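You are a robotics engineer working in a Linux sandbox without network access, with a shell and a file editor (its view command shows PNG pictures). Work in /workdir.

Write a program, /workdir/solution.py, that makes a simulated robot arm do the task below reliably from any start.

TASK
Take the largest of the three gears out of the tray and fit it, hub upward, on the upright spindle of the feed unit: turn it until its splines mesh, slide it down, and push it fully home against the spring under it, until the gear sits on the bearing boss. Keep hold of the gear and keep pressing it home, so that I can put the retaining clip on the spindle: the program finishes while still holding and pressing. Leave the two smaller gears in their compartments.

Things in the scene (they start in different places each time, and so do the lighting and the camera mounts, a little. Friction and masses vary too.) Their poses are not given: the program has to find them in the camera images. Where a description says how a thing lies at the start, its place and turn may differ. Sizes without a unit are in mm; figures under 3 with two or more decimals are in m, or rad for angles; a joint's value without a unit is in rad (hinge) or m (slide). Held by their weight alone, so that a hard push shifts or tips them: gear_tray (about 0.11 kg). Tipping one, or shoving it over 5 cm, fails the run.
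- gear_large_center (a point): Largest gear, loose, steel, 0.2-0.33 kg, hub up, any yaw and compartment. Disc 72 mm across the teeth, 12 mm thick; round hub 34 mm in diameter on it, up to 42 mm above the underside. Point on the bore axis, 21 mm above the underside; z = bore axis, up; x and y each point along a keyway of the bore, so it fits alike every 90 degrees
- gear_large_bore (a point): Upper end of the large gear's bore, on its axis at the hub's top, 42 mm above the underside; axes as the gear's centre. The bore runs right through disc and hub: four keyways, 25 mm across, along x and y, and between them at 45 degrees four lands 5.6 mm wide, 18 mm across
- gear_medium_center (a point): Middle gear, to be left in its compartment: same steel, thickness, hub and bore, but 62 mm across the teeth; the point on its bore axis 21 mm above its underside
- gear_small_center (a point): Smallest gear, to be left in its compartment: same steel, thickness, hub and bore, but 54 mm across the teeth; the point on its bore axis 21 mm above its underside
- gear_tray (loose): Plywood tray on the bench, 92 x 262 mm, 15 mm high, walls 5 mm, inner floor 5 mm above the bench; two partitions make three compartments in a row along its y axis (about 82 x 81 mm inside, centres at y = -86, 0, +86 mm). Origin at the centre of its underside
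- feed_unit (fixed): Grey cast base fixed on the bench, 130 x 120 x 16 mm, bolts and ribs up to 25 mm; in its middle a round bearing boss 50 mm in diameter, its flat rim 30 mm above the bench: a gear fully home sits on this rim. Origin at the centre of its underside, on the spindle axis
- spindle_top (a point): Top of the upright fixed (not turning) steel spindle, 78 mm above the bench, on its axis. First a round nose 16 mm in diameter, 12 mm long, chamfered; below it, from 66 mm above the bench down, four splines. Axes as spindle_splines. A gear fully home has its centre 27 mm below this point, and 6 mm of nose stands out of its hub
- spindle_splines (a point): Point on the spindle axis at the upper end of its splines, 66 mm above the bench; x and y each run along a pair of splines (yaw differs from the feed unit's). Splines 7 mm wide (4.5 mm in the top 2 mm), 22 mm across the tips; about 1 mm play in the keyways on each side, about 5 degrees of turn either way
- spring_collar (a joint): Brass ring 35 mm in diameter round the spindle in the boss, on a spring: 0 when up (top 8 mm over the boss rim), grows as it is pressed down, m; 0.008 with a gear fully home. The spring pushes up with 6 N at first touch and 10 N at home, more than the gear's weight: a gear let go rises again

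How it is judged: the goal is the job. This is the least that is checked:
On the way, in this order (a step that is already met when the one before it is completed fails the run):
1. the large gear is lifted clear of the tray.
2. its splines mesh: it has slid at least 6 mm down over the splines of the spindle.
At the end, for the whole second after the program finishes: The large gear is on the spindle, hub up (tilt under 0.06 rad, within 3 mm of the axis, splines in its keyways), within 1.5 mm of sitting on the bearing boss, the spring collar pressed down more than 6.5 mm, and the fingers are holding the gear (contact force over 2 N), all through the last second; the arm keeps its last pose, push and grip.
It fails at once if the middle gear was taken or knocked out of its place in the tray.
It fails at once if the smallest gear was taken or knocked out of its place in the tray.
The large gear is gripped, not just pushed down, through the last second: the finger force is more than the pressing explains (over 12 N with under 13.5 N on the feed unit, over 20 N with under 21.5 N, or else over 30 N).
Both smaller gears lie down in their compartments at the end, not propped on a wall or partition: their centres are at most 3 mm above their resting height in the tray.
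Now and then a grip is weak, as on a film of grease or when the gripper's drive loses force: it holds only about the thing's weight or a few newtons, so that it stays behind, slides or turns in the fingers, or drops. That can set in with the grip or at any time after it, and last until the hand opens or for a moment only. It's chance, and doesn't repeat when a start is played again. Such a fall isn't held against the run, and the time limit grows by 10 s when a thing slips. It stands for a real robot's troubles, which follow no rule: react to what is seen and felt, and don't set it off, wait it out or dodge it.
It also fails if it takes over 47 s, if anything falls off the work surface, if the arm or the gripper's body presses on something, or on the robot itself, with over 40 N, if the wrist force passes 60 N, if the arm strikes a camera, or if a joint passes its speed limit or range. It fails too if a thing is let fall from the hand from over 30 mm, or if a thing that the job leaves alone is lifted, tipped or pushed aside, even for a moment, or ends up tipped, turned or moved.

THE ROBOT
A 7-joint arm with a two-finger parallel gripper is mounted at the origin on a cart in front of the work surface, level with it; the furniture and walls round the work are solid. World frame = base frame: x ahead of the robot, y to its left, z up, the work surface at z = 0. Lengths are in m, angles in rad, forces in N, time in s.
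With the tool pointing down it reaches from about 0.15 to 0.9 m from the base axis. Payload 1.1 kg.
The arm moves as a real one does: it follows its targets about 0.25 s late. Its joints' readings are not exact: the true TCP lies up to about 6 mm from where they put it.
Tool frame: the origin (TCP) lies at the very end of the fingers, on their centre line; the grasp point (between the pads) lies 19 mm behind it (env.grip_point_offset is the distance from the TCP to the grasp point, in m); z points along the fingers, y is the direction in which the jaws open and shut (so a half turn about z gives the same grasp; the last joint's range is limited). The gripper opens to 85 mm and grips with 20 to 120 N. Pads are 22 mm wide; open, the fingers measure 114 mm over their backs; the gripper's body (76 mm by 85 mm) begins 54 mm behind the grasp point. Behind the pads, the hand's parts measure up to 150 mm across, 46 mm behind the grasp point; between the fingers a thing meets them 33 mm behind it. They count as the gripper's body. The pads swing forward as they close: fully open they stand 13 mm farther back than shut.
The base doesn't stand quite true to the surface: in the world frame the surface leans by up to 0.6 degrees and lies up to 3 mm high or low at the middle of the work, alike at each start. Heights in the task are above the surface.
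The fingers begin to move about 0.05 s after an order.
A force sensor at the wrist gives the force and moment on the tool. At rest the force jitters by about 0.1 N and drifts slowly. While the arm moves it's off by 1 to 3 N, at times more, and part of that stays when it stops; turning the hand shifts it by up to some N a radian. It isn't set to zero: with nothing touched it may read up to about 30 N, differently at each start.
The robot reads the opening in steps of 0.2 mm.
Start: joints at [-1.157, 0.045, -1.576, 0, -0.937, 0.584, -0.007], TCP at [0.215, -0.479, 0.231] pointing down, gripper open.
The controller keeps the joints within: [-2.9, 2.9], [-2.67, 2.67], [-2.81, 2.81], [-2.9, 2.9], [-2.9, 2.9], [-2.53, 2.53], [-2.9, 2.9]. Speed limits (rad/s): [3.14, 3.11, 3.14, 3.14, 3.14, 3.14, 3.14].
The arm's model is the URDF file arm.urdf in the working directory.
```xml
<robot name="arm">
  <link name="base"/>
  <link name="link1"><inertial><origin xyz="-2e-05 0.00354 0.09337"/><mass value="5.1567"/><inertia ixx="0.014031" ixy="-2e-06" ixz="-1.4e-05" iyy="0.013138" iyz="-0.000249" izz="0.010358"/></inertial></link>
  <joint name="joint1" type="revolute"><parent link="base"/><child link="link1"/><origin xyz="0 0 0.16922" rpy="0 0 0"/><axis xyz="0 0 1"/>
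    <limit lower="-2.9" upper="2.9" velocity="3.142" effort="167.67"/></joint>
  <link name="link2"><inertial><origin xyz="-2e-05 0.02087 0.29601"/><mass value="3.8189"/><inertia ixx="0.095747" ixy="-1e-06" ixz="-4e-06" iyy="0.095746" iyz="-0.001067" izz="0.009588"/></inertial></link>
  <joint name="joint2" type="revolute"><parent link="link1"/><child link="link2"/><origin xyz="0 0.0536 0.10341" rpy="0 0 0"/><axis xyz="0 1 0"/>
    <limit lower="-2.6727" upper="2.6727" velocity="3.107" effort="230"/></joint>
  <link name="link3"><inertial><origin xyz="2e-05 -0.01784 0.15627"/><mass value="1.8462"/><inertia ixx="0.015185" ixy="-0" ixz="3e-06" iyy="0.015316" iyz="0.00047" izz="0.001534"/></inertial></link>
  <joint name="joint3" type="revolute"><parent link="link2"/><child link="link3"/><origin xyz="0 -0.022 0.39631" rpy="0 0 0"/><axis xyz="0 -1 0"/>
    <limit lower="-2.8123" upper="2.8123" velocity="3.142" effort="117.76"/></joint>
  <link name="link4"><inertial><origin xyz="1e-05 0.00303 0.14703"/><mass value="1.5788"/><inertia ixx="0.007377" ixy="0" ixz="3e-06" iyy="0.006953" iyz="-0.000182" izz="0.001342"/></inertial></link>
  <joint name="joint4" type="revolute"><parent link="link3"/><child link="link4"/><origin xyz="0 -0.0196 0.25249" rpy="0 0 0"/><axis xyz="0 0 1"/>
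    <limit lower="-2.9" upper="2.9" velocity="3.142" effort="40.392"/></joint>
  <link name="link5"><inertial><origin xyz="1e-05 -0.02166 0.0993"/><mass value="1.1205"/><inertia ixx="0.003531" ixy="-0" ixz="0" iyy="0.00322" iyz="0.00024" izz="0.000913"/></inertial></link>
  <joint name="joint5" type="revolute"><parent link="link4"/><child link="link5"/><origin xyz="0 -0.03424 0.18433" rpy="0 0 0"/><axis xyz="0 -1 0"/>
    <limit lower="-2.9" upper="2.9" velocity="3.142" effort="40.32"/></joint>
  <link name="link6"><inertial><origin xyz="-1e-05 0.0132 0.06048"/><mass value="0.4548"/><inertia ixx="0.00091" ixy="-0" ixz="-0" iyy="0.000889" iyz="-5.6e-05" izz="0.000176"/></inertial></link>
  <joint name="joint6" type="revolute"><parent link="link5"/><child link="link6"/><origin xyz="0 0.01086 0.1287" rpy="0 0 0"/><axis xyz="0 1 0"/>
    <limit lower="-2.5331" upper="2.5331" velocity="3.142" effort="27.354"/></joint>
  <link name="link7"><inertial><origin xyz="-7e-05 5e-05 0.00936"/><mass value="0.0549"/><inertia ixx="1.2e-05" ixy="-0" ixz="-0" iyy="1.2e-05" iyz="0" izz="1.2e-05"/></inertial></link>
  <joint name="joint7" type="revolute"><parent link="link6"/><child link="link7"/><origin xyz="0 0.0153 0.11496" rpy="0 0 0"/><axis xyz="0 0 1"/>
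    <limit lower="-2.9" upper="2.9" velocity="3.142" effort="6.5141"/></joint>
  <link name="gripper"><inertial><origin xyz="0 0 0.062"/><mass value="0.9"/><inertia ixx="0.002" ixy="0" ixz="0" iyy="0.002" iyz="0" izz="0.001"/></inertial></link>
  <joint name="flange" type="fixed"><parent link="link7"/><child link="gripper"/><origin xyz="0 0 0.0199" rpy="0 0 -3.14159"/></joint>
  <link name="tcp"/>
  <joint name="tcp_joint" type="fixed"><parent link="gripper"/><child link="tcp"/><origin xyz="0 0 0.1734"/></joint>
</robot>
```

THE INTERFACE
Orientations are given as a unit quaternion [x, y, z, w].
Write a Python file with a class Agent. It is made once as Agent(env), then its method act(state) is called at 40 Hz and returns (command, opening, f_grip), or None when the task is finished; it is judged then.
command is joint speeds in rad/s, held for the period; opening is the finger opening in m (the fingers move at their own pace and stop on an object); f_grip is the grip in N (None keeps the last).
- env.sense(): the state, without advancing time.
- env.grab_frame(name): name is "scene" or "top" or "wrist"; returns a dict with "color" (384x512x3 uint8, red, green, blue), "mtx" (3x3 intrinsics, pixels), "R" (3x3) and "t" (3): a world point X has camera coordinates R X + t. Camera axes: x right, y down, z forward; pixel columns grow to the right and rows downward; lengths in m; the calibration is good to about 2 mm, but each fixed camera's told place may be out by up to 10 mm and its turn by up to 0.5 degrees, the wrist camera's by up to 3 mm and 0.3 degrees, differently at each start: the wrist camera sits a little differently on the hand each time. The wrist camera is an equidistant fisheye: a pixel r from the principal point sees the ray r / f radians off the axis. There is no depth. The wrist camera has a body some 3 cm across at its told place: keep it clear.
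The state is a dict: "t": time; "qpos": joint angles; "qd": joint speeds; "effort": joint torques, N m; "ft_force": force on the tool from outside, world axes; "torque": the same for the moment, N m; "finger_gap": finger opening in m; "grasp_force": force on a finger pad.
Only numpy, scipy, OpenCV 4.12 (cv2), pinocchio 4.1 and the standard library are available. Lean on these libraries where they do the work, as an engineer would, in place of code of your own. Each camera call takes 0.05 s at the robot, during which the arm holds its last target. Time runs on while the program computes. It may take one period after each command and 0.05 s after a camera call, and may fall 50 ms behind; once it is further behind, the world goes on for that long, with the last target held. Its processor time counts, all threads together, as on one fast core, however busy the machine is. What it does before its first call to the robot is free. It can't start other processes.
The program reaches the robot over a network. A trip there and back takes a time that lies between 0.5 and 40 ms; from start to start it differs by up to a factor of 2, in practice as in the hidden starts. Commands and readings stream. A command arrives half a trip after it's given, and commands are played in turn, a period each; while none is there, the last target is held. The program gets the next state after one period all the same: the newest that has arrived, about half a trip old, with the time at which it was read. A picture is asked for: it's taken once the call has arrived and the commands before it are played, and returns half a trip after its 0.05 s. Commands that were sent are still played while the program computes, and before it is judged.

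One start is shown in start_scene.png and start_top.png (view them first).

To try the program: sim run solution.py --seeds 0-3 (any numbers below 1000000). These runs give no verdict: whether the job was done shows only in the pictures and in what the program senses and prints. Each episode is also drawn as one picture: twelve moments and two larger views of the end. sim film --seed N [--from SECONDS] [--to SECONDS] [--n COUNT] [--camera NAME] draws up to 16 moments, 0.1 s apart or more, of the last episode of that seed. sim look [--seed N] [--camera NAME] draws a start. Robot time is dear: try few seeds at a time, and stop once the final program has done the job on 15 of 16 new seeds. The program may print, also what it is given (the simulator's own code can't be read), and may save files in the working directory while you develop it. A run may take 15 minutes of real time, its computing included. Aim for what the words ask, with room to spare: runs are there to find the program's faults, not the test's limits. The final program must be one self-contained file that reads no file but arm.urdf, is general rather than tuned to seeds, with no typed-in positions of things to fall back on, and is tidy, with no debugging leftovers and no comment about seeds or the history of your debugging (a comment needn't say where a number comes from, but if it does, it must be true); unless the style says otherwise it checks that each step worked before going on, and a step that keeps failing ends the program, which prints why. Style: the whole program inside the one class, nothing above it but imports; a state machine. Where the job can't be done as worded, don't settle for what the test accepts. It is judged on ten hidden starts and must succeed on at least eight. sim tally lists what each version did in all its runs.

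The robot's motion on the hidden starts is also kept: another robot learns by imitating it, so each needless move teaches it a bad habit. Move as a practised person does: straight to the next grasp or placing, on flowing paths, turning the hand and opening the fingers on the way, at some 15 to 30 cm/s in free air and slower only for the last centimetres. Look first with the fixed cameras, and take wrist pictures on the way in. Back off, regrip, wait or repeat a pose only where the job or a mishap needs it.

```bash
cd /workdir; ls -la; cat arm.urdf | head -50; sim --help; nproc
```

View /workdir/start_scene.png

View /workdir/start_top.png

```text
total 504
drwxr-xr-x  3 agent agent   4096 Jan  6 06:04 .
drwxr-xr-x 23 root  root    4096 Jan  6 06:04 ..
-rw-r--r--  1 agent agent   3468 Jan  1  1970 arm.urdf
drwxr-xr-x  2 agent agent   4096 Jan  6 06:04 pics
-rw-r--r--  1 agent agent 292220 Jan  1  1970 start_scene.png
-rw-r--r--  1 agent agent 203934 Jan  1  1970 start_top.png
<robot name="arm">
  <link name="base"/>
  <link name="link1"><inertial><origin xyz="-2e-05 0.00354 0.09337"/><mass value="5.1567"/><inertia ixx="0.014031" ixy="-2e-06" ixz="-1.4e-05" iyy="0.013138" iyz="-0.000249" izz="0.010358"/></inertial></link>
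  <joint name="joint1" type="revolute"><parent link="base"/><child link="link1"/><origin xyz="0 0 0.16922" rpy="0 0 0"/><axis xyz="0 0 1"/>
    <limit lower="-2.9" upper="2.9" velocity="3.142" effort="167.67"/></joint>
  <link name="link2"><inertial><origin xyz="-2e-05 0.02087 0.29601"/><mass value="3.8189"/><inertia ixx="0.095747" ixy="-1e-06" ixz="-4e-06" iyy="0.095746" iyz="-0.001067" izz="0.009588"/></inertial></link>
  <joint name="joint2" type="revolute"><parent link="link1"/><child link="link2"/><origin xyz="0 0.0536 0.10341" rpy="0 0 0"/><axis xyz="0 1 0"/>
    <limit lower="-2.6727" upper="2.6727" velocity="3.107" effort="230"/></joint>
  <link name="link3"><inertial><origin xyz="2e-05 -0.01784 0.15627"/><mass value="1.8462"/><inertia ixx="0.015185" ixy="-0" ixz="3e-06" iyy="0.015316" iyz="0.00047" izz="0.001534"/></inertial></link>
  <joint name="joint3" type="revolute"><parent link="link2"/><child link="link3"/><origin xyz="0 -0.022 0.39631" rpy="0 0 0"/><axis xyz="0 -1 0"/>
    <limit lower="-2.8123" upper="2.8123" velocity="3.142" effort="117.76"/></joint>
  <link name="link4"><inertial><origin xyz="1e-05 0.00303 0.14703"/><mass value="1.5788"/><inertia ixx="0.007377" ixy="0" ixz="3e-06" iyy="0.006953" iyz="-0.000182" izz="0.001342"/></inertial></link>
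  <joint name="joint4" type="revolute"><parent link="link3"/><child link="link4"/><origin xyz="0 -0.0196 0.25249" rpy="0 0 0"/><axis xyz="0 0 1"/>
    <limit lower="-2.9" upper="2.9" velocity="3.142" effort="40.392"/></joint>
  <link name="link5"><inertial><origin xyz="1e-05 -0.02166 0.0993"/><mass value="1.1205"/><inertia ixx="0.003531" ixy="-0" ixz="0" iyy="0.00322" iyz="0.00024" izz="0.000913"/></inertial></link>
  <joint name="joint5" type="revolute"><parent link="link4"/><child link="link5"/><origin xyz="0 -0.03424 0.18433" rpy="0 0 0"/><axis xyz="0 -1 0"/>
    <limit lower="-2.9" upper="2.9" velocity="3.142" effort="40.32"/></joint>
  <link name="link6"><inertial><origin xyz="-1e-05 0.0132 0.06048"/><mass value="0.4548"/><inertia ixx="0.00091" ixy="-0" ixz="-0" iyy="0.000889" iyz="-5.6e-05" izz="0.000176"/></inertial></link>
  <joint name="joint6" type="revolute"><parent link="link5"/><child link="link6"/><origin xyz="0 0.01086 0.1287" rpy="0 0 0"/><axis xyz="0 1 0"/>
    <limit lower="-2.5331" upper="2.5331" velocity="3.142" effort="27.354"/></joint>
  <link name="link7"><inertial><origin xyz="-7e-05 5e-05 0.00936"/><mass value="0.0549"/><inertia ixx="1.2e-05" ixy="-0" ixz="-0" iyy="1.2e-05" iyz="0" izz="1.2e-05"/></inertial></link>
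  <joint name="joint7" type="revolute"><parent link="link6"/><child link="link7"/><origin xyz="0 0.0153 0.11496" rpy="0 0 0"/><axis xyz="0 0 1"/>
    <limit lower="-2.9" upper="2.9" velocity="3.142" effort="6.5141"/></joint>
  <link name="gripper"><inertial><origin xyz="0 0 0.062"/><mass value="0.9"/><inertia ixx="0.002" ixy="0" ixz="0" iyy="0.002" iyz="0" izz="0.001"/></inertial></link>
  <joint name="flange" type="fixed"><parent link="link7"/><child link="gripper"/><origin xyz="0 0 0.0199" rpy="0 0 -3.14159"/></joint>
  <link name="tcp"/>
  <joint name="tcp_joint" type="fixed"><parent link="gripper"/><child link="tcp"/><origin xyz="0 0 0.1734"/></joint>
</robot>usage: sim [-h] {run,look,film,tally} ...

positional arguments:
  {run,look,film,tally}

options:
  -h, --help            show this help message and exit
4
```

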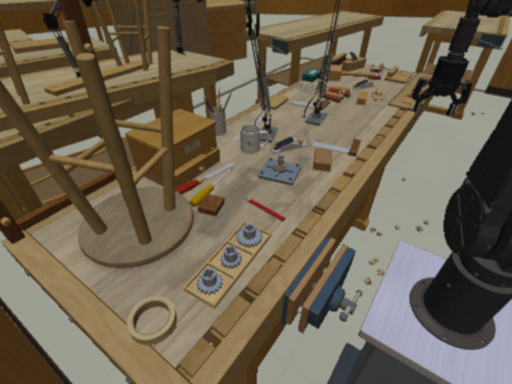

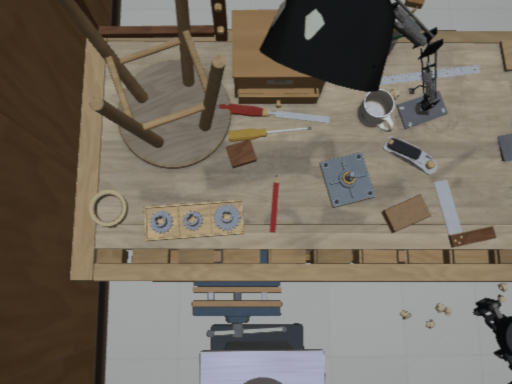

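```bash
cd /workdir; for c in run look film tally; do sim $c --help; done; ls pics; for s in 1 2 3 4 5 6; do sim look --seed $s --camera top; done; sim look --seed 1 --camera wrist; ls pics; python3 -c "import cv2,pinocchio,scipy;print(scipy.__version__)"; python3 -c "import matplotlib"
```

```text
usage: sim run [-h] [--seeds SEEDS] [--film] program

positional arguments:
  program

options:
  -h, --help     show this help message and exit
  --seeds SEEDS
  --film
usage: sim look [-h] [--seed SEED] [--camera CAMERA]

options:
  -h, --help       show this help message and exit
  --seed SEED
  --camera CAMERA
usage: sim film [-h] [--seed SEED] [--from START] [--to STOP] [--n N]
                [--camera CAMERA]

options:
  -h, --help       show this help message and exit
  --seed SEED
  --from START
  --to STOP
  --n N
  --camera CAMERA
usage: sim tally [-h] [program]

positional arguments:
  program

options:
  -h, --help  show this help message and exit
picture: /workdir/pics/look_1.png
picture: /workdir/pics/look_2.png
picture: /workdir/pics/look_3.png
picture: /workdir/pics/look_4.png
picture: /workdir/pics/look_5.png
picture: /workdir/pics/look_6.png
picture: /workdir/pics/look_7.png
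look_1.png
look_2.png
look_3.png
look_4.png
look_5.png
look_6.png
look_7.png
1.16.1
Traceback (most recent call last):
  File "<string>", line 1, in <module>
    import matplotlib
ModuleNotFoundError: No module named 'matplotlib'
```

```bash
cd /workdir; python3 -c "
import cv2,numpy as np
I=[cv2.imread(f'pics/look_{i}.png') for i in range(1,8)]
print([i.shape for i in I])
cv2.imwrite('m.png',np.vstack([np.hstack(I[0:3]),np.hstack(I[3:6])]))"
```

View /workdir/m.png

View /workdir/pics/look_7.png

```text
[(384, 512, 3), (384, 512, 3), (384, 512, 3), (384, 512, 3), (384, 512, 3), (384, 512, 3), (384, 512, 3)]
```

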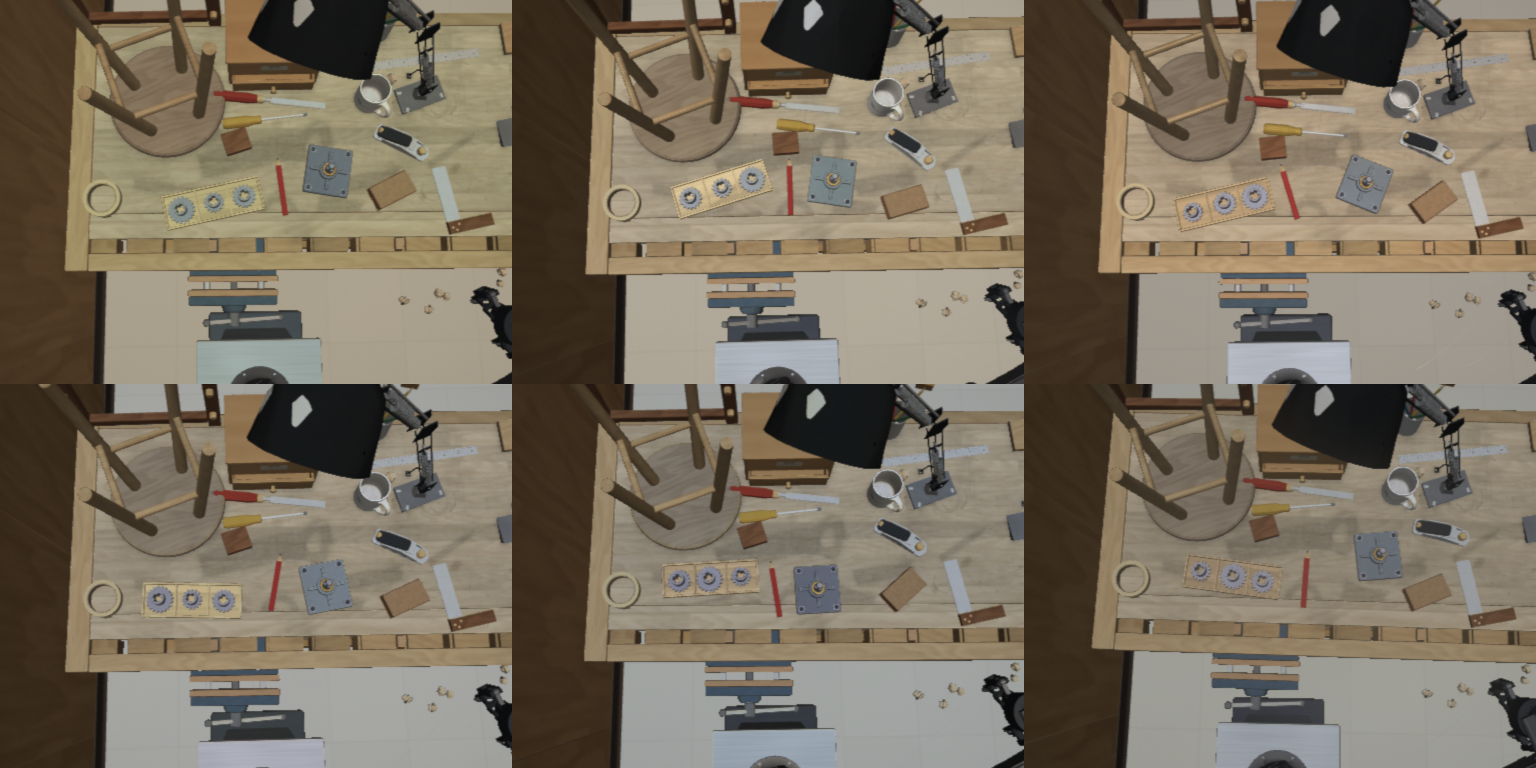

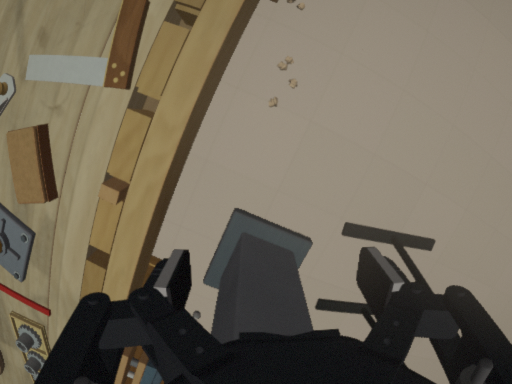

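```bash
cd /workdir; mkdir -p data; cat > probe0.py <<'E'
import numpy as np, pickle, time, os
class Agent:
    def __init__(s, env):
        s.env=env
    def act(s, st):
        print(st, s.env.grip_point_offset, [a for a in dir(s.env) if a[0]!='_'])
        d={n:s.env.grab_frame(n) for n in ('top','scene','wrist')}
        d['st']=st
        print(s.env.sense()['t'])
        for n in ('top','scene','wrist'):
            f=d[n]; print(n,list(f),f['mtx'],f['R'],-f['R'].T@f['t'])
        k=len([f for f in os.listdir('/workdir/data') if f.startswith('start')])
        pickle.dump(d,open(f'/workdir/data/start_{int(d["top"]["color"].sum())}.pkl','wb'))
        return None
E
time sim run probe0.py --seeds 1; ls data pics
```

```text
seed 1: ran (1.5 s)
  peaks (forces smoothed over 0.04 s; joint_speed as a share of its limit): {'wrist_N': 0.06, 'joint_speed': 0.0}
  printed:
    {'t': 0.0, 'qpos': array([-1.15650220e+00,  4.52035144e-02, -1.57651907e+00,  7.58669164e-05,
           -9.36930467e-01,  5.84399191e-01, -7.50069604e-03]), 'qd': array([-1.41060339e-03, -6.57720678e-05,  1.75542100e-03,  1.32287952e-03,
            9.83110315e-04,  1.32283514e-03,  7.08960682e-04]), 'effort': array([ 7.78315464e-02, -2.95700624e+01,  2.68306015e+01, -6.54677396e-01,
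            1.53554562e+00,  2.62004126e-02,  2.95707925e-02]), 'ft_force': array([  1.80386565, -11.40661769,  -5.18619026]), 'torque': array([ 0.03042584, -0.00760241,  0.00863873]), 'grasp_force': 0.0, 'finger_gap': 0.08549799999999999} 0.0187 ['Unreachable', 'grab_frame', 'grip_point_offset', 'sense']
    0.1917
    top ['color', 'mtx', 'R', 't'] [[516.2547116    0.         251.9602263 ]
     [  0.         516.2547116  187.58693984]
     [  0.           0.           1.        ]] [[-0.01892532 -0.99981937  0.00175081]
     [-0.98781161  0.01842738 -0.15455958]
     [ 0.1544994  -0.00465456 -0.98798192]] [0.32344527 0.02768931 1.36312613]
    scene ['color', 'mtx', 'R', 't'] [[295.79884228   0.         254.59189958]
     [  0.         295.79884228 196.35498944]
     [  0.           0.           1.        ]] [[-0.78356669 -0.621305   -0.00182923]
     [-0.40401917  0.51176617 -0.7581978 ]
     [ 0.47200822 -0.59335949 -0.65202205]] [0.1756268  0.53475229 0.6157906 ]
    wrist ['color', 'mtx', 'R', 't'] [[297.31863964   0.         253.65355872]
     [  0.         297.31863964 197.37078613]
     [  0.           0.           1.        ]] [[-9.12763459e-01 -4.08487766e-01 -7.82970851e-04]
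     [-3.91615383e-01  8.74513804e-01  2.86117105e-01]
     [-1.16190618e-01  2.61463862e-01 -9.58194338e-01]] [ 0.25686983 -0.54001187  0.37329841]
1 run
data:
start_65937965.pkl

pics:
look_1.png
look_2.png
look_3.png
look_4.png
look_5.png
look_6.png
look_7.png

real	0m10.999s
user	0m0.027s
sys	0m0.045s
```

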